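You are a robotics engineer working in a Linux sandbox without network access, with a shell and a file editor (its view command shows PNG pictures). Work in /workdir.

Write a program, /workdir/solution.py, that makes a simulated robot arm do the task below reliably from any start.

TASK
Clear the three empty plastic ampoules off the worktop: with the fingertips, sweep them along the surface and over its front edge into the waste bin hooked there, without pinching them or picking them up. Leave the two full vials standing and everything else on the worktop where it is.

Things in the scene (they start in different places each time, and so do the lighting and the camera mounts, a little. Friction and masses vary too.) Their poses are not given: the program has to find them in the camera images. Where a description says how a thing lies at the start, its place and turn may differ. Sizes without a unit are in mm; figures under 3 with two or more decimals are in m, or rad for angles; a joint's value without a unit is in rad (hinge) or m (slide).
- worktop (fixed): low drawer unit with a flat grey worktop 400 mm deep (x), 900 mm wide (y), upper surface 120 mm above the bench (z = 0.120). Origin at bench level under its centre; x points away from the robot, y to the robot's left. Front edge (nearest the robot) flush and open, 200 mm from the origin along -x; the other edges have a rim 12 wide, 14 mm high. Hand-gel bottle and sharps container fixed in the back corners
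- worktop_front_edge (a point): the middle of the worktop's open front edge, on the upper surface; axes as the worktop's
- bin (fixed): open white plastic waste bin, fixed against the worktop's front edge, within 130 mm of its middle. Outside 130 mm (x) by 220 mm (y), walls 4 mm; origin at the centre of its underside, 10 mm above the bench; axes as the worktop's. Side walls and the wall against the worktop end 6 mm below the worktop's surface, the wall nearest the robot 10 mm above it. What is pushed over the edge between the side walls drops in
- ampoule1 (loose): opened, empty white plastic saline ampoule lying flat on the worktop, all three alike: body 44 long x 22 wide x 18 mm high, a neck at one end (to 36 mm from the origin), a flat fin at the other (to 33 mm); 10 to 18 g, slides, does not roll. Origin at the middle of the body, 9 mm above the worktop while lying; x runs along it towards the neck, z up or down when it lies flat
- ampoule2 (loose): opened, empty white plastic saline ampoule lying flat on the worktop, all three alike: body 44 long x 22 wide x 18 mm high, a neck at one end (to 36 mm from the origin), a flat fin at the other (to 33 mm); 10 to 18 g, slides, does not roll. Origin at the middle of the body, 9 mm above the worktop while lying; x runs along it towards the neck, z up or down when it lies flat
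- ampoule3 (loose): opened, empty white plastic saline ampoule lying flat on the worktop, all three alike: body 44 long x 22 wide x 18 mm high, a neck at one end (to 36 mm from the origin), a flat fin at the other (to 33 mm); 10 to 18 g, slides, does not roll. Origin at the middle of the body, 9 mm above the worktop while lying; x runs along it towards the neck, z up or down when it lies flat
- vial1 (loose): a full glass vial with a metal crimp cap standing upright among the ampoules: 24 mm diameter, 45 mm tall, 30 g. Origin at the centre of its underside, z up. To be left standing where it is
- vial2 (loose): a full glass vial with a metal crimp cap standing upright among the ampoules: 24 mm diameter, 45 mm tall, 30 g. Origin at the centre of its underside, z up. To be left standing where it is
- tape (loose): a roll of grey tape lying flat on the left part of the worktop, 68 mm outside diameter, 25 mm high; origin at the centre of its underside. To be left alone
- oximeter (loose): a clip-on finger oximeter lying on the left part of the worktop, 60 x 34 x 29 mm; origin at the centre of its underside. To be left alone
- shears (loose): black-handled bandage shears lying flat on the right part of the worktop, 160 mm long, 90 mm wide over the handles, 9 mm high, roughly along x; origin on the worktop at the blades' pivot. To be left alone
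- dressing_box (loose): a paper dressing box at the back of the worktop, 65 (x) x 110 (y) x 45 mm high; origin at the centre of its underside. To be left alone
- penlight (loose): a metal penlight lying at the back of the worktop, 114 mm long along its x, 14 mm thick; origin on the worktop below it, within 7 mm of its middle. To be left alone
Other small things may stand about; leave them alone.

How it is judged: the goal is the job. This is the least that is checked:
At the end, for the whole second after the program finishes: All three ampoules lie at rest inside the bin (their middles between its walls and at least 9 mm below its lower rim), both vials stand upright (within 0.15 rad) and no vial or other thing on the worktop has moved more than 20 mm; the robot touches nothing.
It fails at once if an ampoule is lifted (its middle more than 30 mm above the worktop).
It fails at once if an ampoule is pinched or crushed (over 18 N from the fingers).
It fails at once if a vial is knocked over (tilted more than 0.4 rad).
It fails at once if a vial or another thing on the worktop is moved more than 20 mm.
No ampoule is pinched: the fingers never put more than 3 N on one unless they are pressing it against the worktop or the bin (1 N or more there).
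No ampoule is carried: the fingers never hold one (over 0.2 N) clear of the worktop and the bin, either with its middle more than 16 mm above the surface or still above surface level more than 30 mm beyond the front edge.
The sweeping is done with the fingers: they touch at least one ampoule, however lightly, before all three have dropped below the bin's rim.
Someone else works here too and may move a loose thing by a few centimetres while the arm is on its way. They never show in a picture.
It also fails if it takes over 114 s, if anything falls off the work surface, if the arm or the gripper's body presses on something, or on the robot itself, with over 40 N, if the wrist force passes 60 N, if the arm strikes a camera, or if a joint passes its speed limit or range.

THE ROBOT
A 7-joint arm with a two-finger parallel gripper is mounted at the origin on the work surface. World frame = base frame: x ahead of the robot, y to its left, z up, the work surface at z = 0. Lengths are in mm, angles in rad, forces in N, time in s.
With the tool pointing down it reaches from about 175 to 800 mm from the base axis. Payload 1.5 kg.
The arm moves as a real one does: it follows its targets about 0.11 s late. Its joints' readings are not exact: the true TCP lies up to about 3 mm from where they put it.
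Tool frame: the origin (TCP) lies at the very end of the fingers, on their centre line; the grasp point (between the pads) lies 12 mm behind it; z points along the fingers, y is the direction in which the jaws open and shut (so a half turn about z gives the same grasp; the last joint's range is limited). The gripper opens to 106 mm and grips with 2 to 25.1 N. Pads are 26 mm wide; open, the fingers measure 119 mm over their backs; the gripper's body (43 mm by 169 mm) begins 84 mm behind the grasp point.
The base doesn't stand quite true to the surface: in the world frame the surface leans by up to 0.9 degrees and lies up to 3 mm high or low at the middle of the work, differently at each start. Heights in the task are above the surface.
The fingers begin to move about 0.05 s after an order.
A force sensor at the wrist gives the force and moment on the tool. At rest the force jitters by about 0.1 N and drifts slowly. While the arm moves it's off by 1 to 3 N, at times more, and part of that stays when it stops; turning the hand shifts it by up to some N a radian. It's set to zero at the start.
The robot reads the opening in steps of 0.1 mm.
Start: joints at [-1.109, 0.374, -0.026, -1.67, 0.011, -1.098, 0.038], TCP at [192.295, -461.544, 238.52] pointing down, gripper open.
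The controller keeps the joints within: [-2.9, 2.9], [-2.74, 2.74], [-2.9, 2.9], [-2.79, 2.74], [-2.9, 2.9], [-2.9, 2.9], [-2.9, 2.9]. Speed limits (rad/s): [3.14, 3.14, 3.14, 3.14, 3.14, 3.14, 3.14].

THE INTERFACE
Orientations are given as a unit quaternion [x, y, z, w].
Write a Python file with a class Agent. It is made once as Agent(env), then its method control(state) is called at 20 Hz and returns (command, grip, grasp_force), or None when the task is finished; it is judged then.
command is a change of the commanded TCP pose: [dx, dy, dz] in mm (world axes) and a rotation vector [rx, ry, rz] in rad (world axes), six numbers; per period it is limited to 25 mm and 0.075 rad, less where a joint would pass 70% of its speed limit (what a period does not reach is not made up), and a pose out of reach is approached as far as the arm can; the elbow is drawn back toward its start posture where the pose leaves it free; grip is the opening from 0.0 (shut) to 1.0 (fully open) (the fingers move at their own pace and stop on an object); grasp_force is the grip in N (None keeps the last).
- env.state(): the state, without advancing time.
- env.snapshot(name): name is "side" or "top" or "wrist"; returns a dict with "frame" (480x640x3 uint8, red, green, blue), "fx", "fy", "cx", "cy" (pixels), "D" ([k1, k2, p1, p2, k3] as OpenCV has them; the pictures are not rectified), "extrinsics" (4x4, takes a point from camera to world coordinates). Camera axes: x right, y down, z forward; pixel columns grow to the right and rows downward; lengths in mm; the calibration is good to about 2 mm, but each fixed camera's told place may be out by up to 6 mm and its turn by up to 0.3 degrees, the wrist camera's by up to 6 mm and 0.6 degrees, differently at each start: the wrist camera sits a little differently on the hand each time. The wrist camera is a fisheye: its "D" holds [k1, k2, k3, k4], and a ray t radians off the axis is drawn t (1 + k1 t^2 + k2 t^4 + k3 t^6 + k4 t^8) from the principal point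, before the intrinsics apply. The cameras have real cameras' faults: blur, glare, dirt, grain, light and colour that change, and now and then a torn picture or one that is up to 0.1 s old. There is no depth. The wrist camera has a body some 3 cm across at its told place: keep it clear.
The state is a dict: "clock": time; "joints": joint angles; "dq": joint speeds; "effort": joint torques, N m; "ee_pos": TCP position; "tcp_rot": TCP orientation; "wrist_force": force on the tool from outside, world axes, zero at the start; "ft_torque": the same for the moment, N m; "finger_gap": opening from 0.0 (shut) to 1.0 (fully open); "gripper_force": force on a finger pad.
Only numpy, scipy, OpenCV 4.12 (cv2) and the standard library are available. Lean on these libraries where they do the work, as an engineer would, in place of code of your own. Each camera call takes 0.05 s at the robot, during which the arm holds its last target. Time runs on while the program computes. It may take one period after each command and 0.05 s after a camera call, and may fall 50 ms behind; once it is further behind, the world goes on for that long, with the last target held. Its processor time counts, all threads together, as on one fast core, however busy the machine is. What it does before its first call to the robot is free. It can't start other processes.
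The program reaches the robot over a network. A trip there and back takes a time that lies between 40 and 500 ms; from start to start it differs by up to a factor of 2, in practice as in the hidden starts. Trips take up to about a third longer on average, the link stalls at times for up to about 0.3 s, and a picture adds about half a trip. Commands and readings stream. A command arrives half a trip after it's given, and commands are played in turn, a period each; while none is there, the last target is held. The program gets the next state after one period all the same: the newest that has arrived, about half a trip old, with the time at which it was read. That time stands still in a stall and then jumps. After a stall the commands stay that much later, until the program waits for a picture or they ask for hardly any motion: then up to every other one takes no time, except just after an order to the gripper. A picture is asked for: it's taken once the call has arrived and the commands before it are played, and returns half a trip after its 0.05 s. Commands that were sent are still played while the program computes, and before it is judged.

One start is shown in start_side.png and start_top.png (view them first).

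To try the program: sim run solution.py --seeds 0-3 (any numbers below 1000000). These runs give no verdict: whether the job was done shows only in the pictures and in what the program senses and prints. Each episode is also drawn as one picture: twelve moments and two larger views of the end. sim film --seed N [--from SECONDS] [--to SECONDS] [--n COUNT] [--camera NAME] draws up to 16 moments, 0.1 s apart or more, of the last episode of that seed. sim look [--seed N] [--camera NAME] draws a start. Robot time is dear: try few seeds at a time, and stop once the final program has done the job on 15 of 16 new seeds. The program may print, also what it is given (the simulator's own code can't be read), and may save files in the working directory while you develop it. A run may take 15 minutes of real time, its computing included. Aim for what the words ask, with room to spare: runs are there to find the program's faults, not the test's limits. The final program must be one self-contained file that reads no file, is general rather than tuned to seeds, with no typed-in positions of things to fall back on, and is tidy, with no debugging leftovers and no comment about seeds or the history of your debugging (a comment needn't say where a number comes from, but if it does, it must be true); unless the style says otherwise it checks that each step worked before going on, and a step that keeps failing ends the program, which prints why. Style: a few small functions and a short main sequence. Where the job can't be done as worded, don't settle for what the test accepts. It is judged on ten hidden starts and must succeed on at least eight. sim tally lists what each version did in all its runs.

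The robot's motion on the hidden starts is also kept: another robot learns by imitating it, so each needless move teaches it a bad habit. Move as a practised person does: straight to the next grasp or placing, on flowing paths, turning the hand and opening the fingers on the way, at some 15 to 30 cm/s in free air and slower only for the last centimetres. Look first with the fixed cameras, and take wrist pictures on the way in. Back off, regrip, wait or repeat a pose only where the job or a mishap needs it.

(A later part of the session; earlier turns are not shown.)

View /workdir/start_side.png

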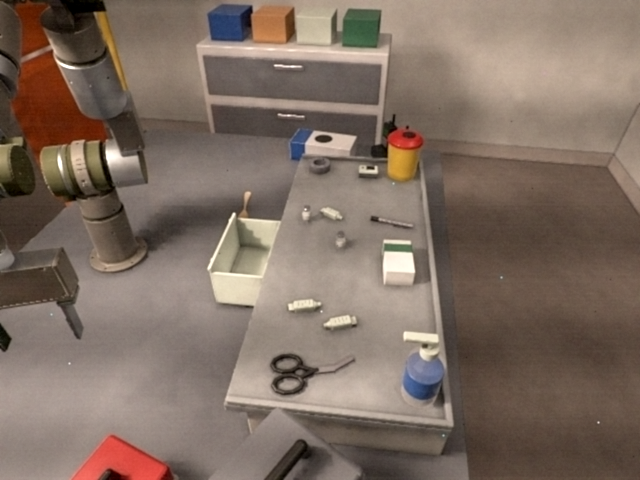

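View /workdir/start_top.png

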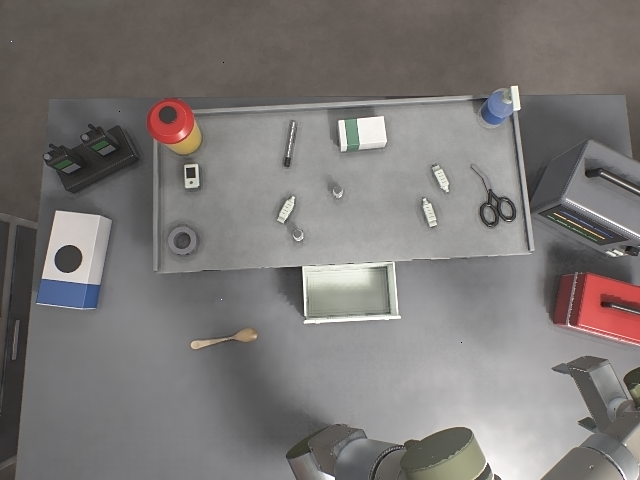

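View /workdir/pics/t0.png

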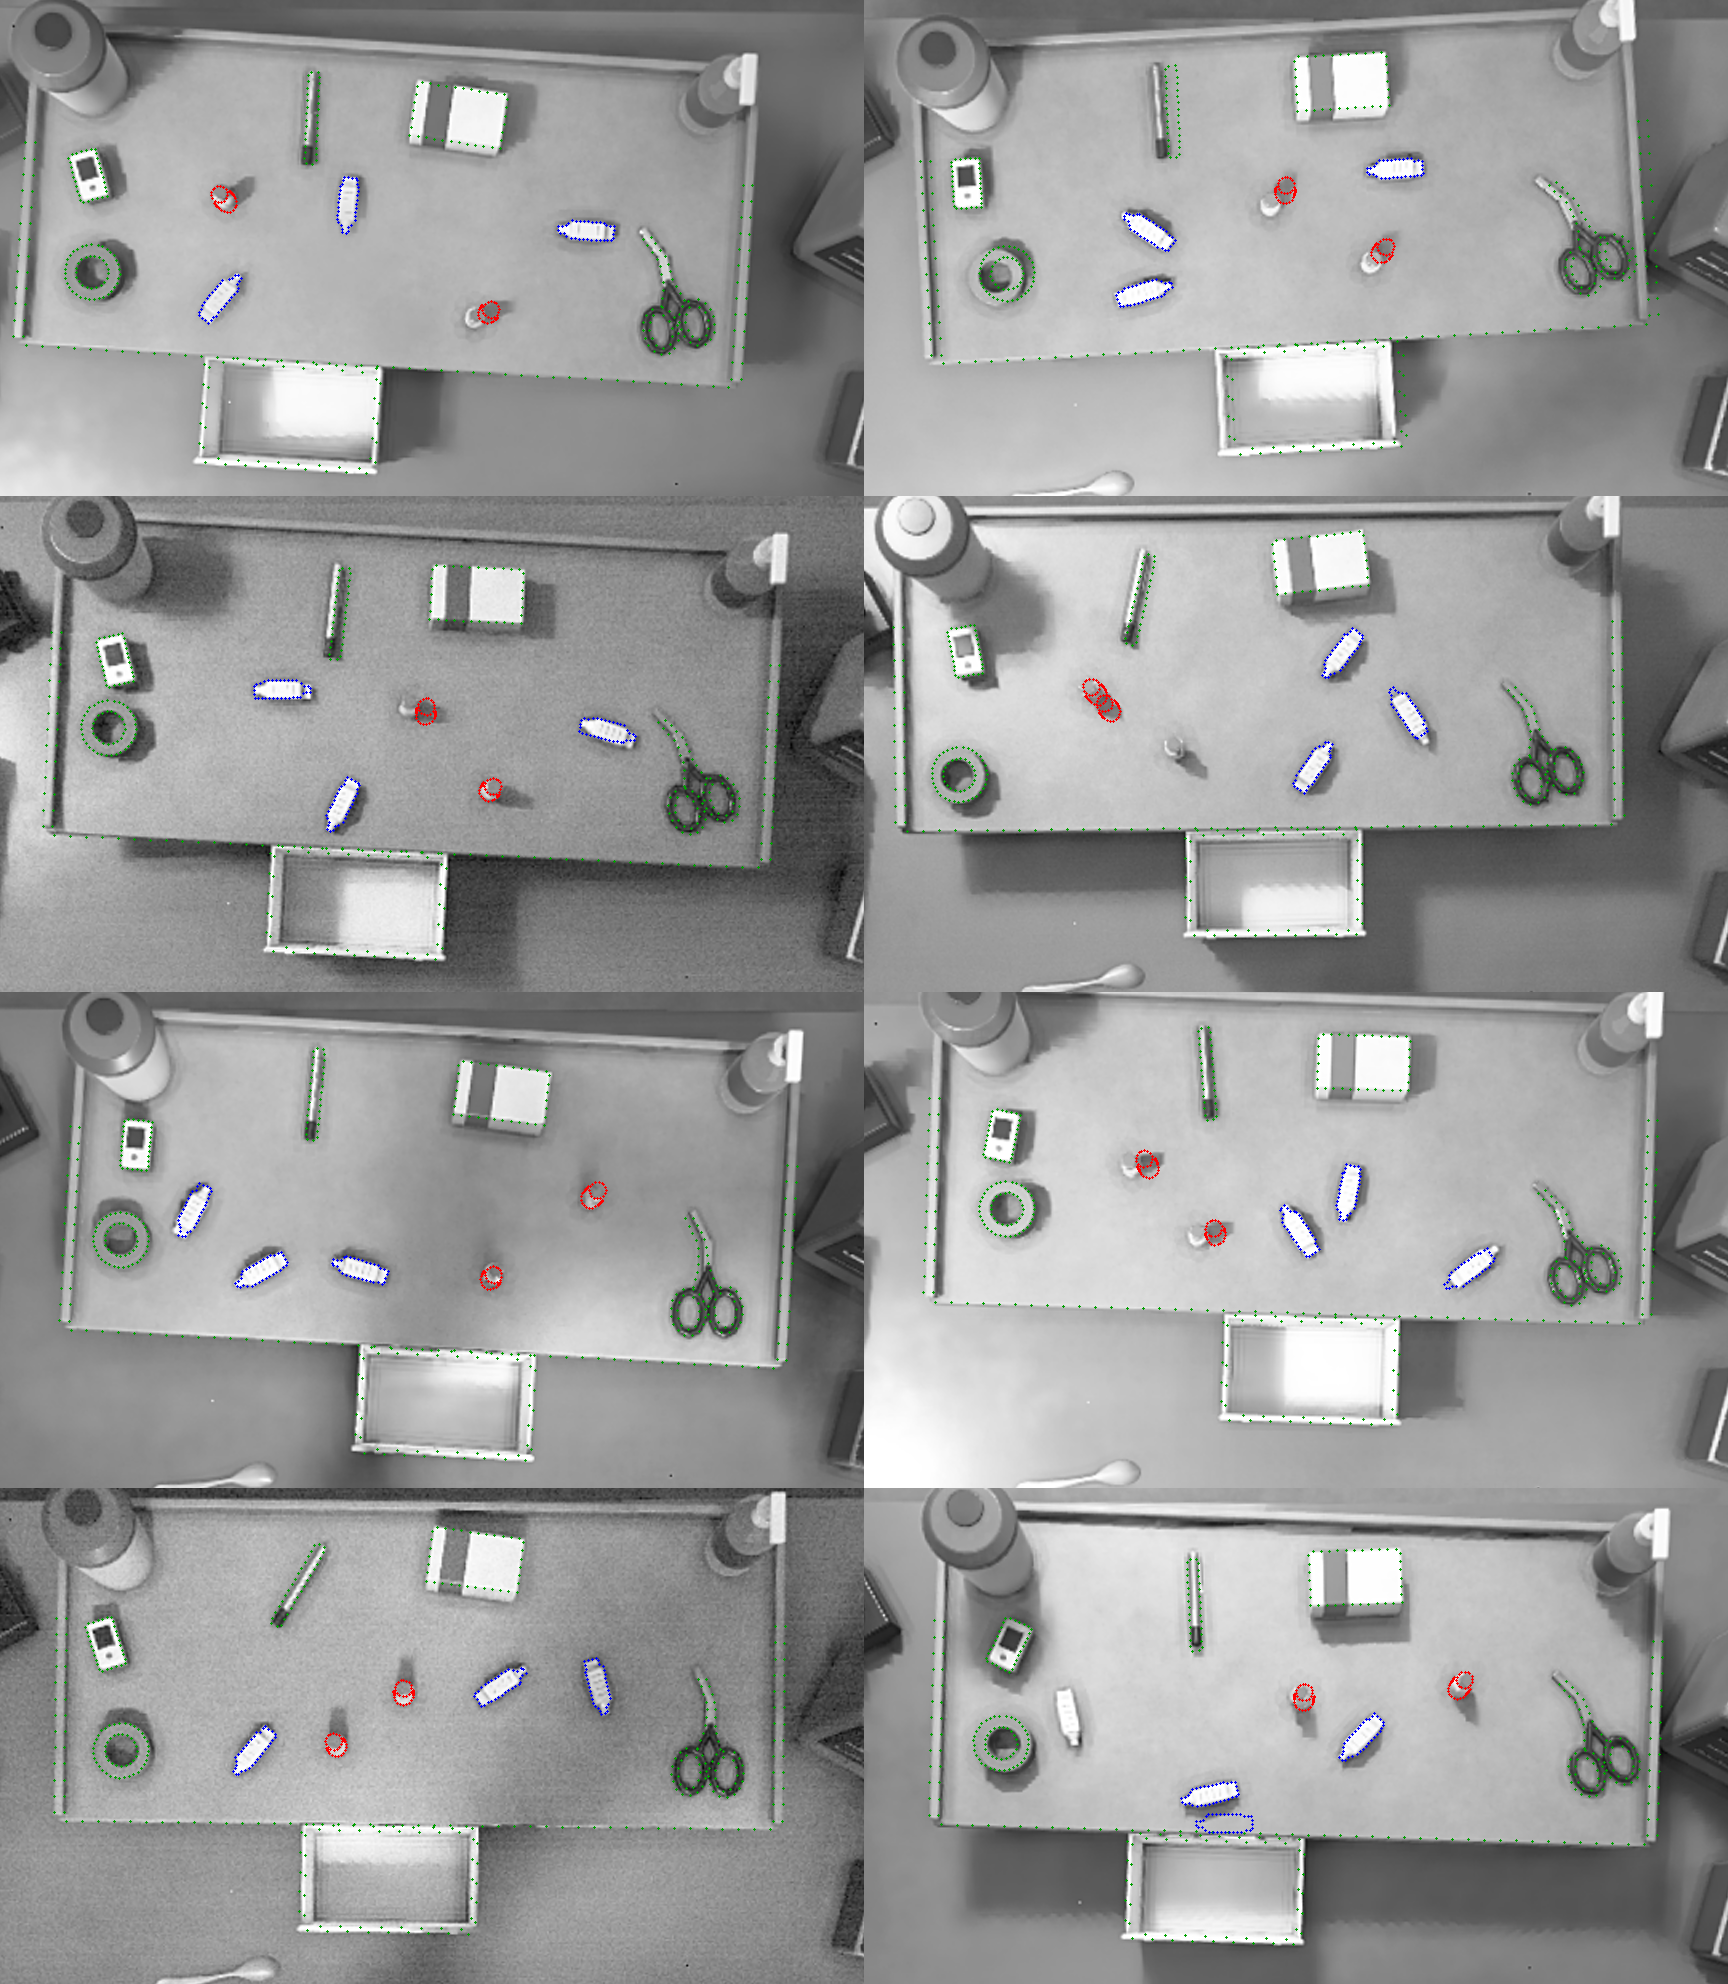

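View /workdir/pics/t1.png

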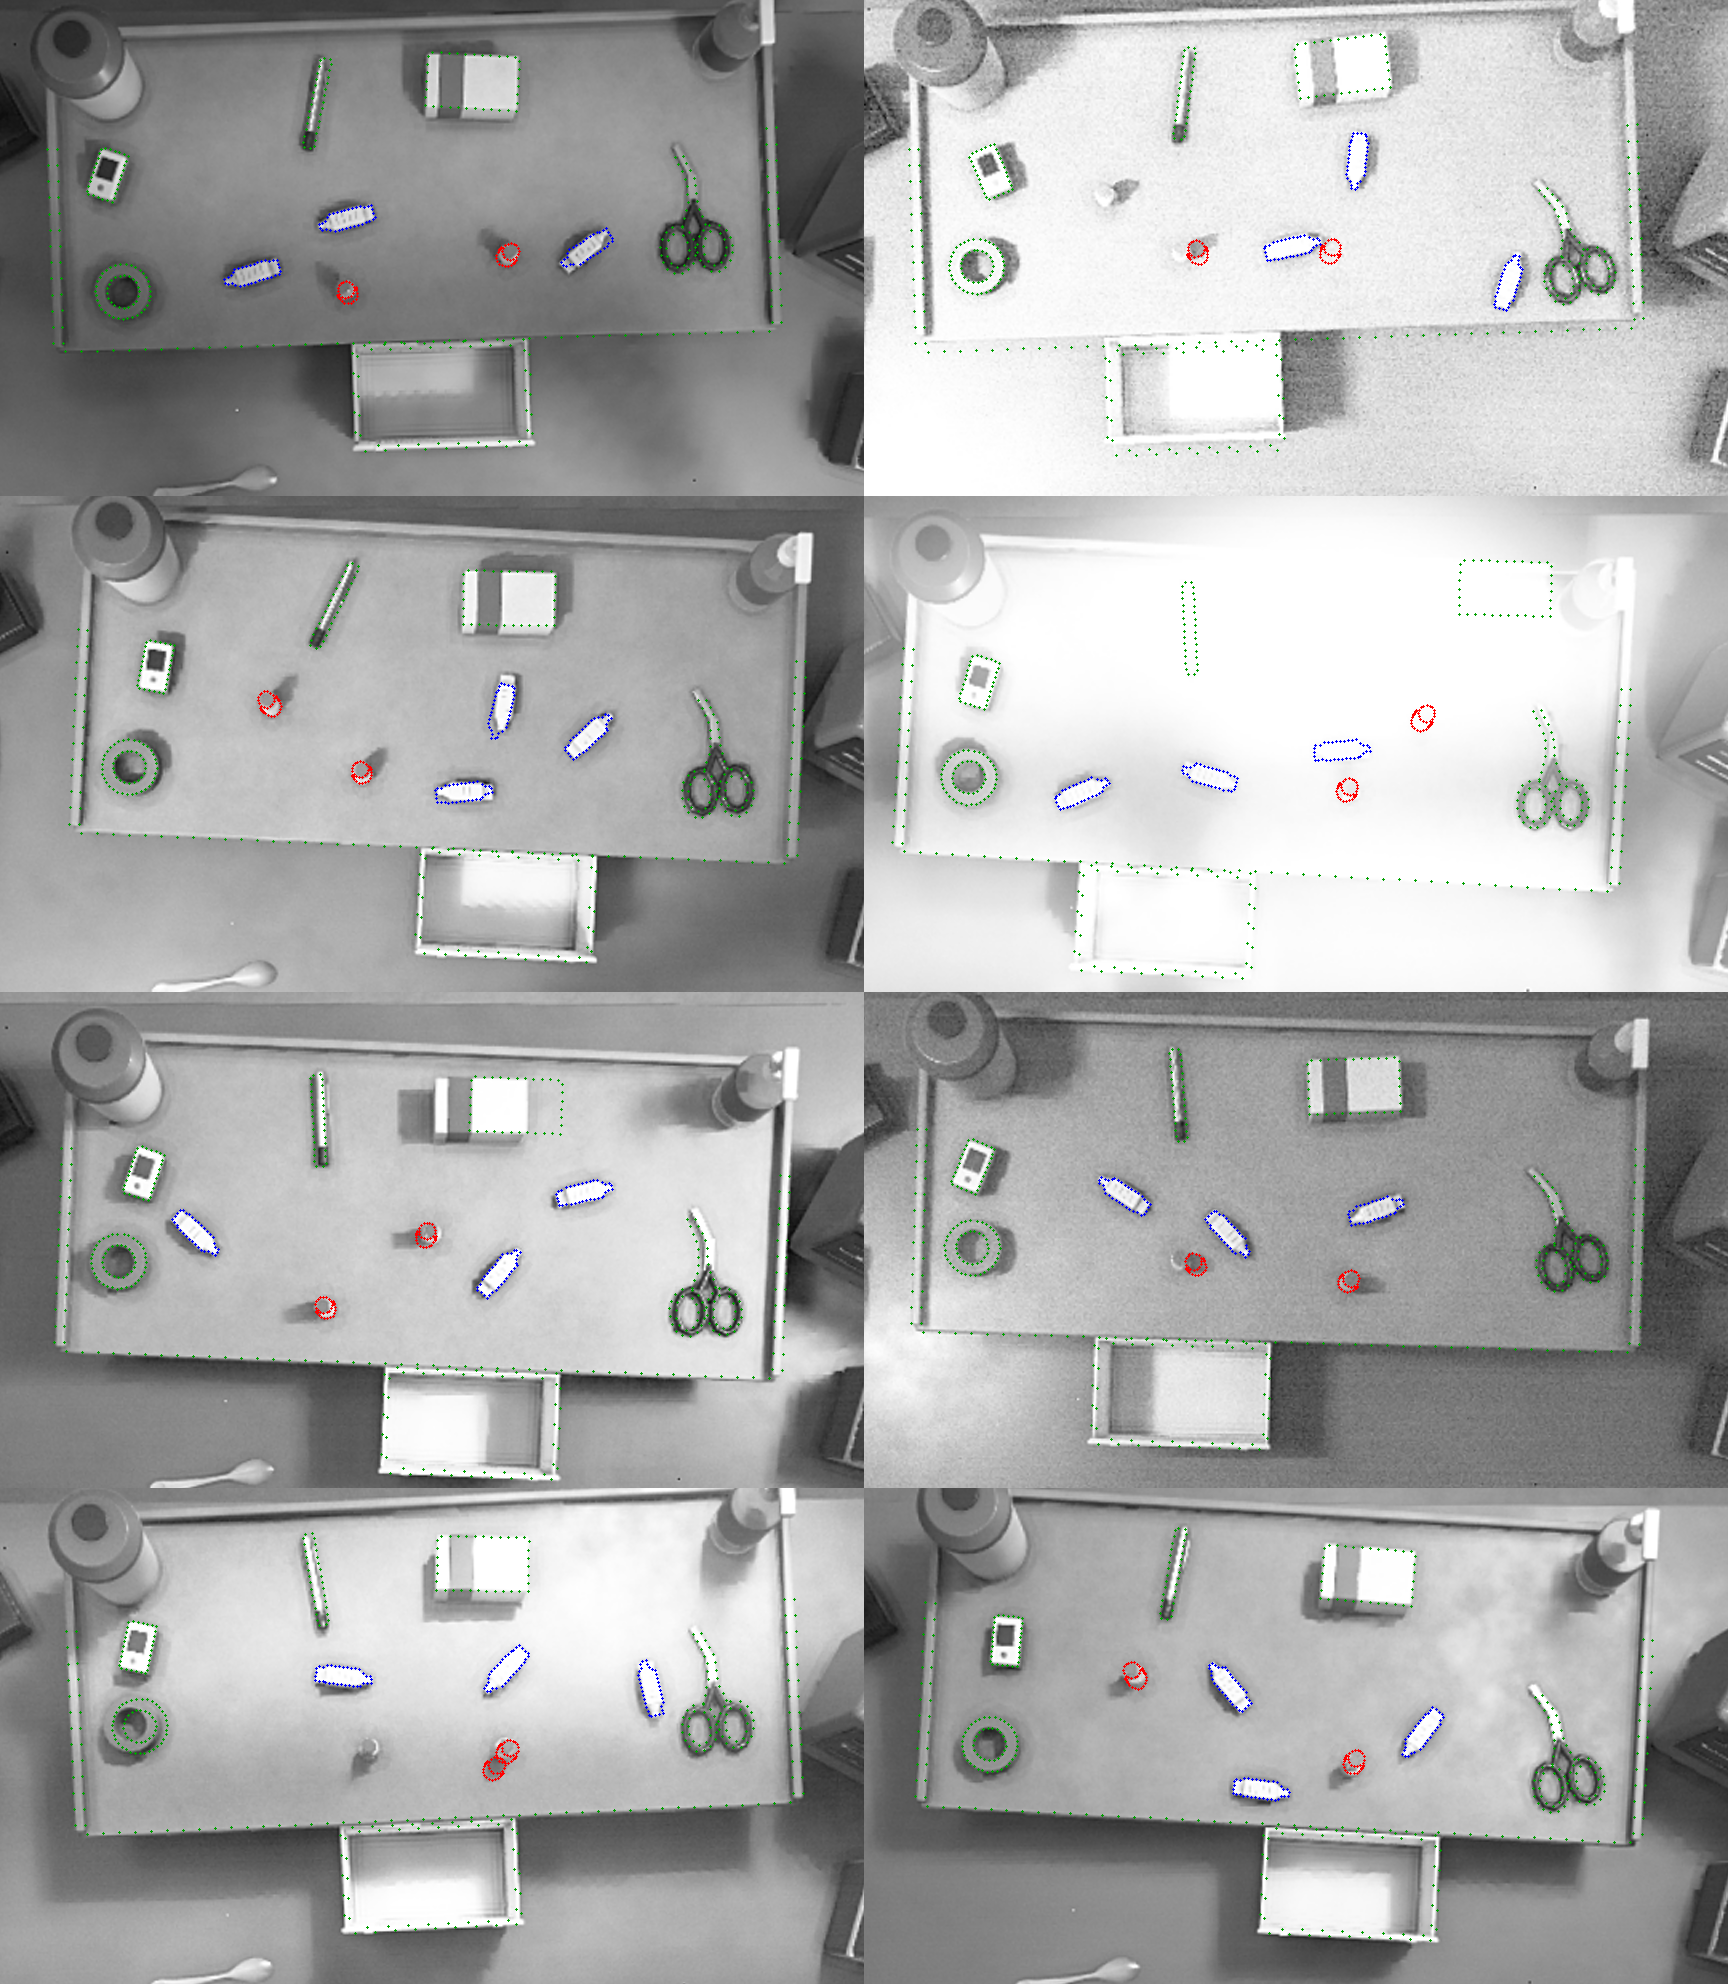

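```bash
cd /workdir; cat > dev/truth.py <<'E'
import numpy as np
# hand-read vial pixels on the rectified montages (col,row within tile, 0.797 px/mm)
V=[[(240,150),(490,269)],[(1314,158),(1415,214)],[(425,683),(506,766)],[(1135,667),(1218,724)],[(605,1194),(508,1271)],[(1176,1162),(1242,1232)],[(420,1711),(352,1763)],[(1344,1718),(1505,1705)],
[(362,241),(522,206)],[(1151,148),(1226,207)],[(288,680),(378,748)],[(1395,766),(1463,694)],[(446,1231),(341,1304)],[(1225,1258),(1393,1279)],[(384,1769),(518,1769)],[(1179,1695),(1395,1785)]]
VI=[[complex(850-(r%518)/.797-3,560-(c%892.5)/.797) for c,r in v] for v in V]
E
cat > dev/z.py <<'E'
import sys,pickle; sys.path.insert(0,'dev')
from truth import *
import cv2
def px(c,P):
    T=np.linalg.inv(c['extrinsics']);q=T[:3,:3]@P+T[:3,3];return c['fx']*q[0]/q[2]+c['cx'],c['fy']*q[1]/q[2]+c['cy']
t=[]
for s in range(16):
    sh=pickle.load(open(f'data/s{s}.pkl','rb'))['shots']
    for v in VI[s]:
        for k in(0,1):
            c=sh[k][1]; im=cv2.getRectSubPix(c['frame'][...,::-1].copy(),(36,36),px(c,np.array([v.real,v.imag,140])))
            t.append(cv2.resize(cv2.normalize(im,None,0,255,cv2.NORM_MINMAX),(216,216),interpolation=cv2.INTER_CUBIC))
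cv2.imwrite('pics/a.png',np.vstack([np.hstack(t[i:i+8]) for i in range(0,64,8)]))
E
python3 dev/z.py
```

View /workdir/pics/a.png

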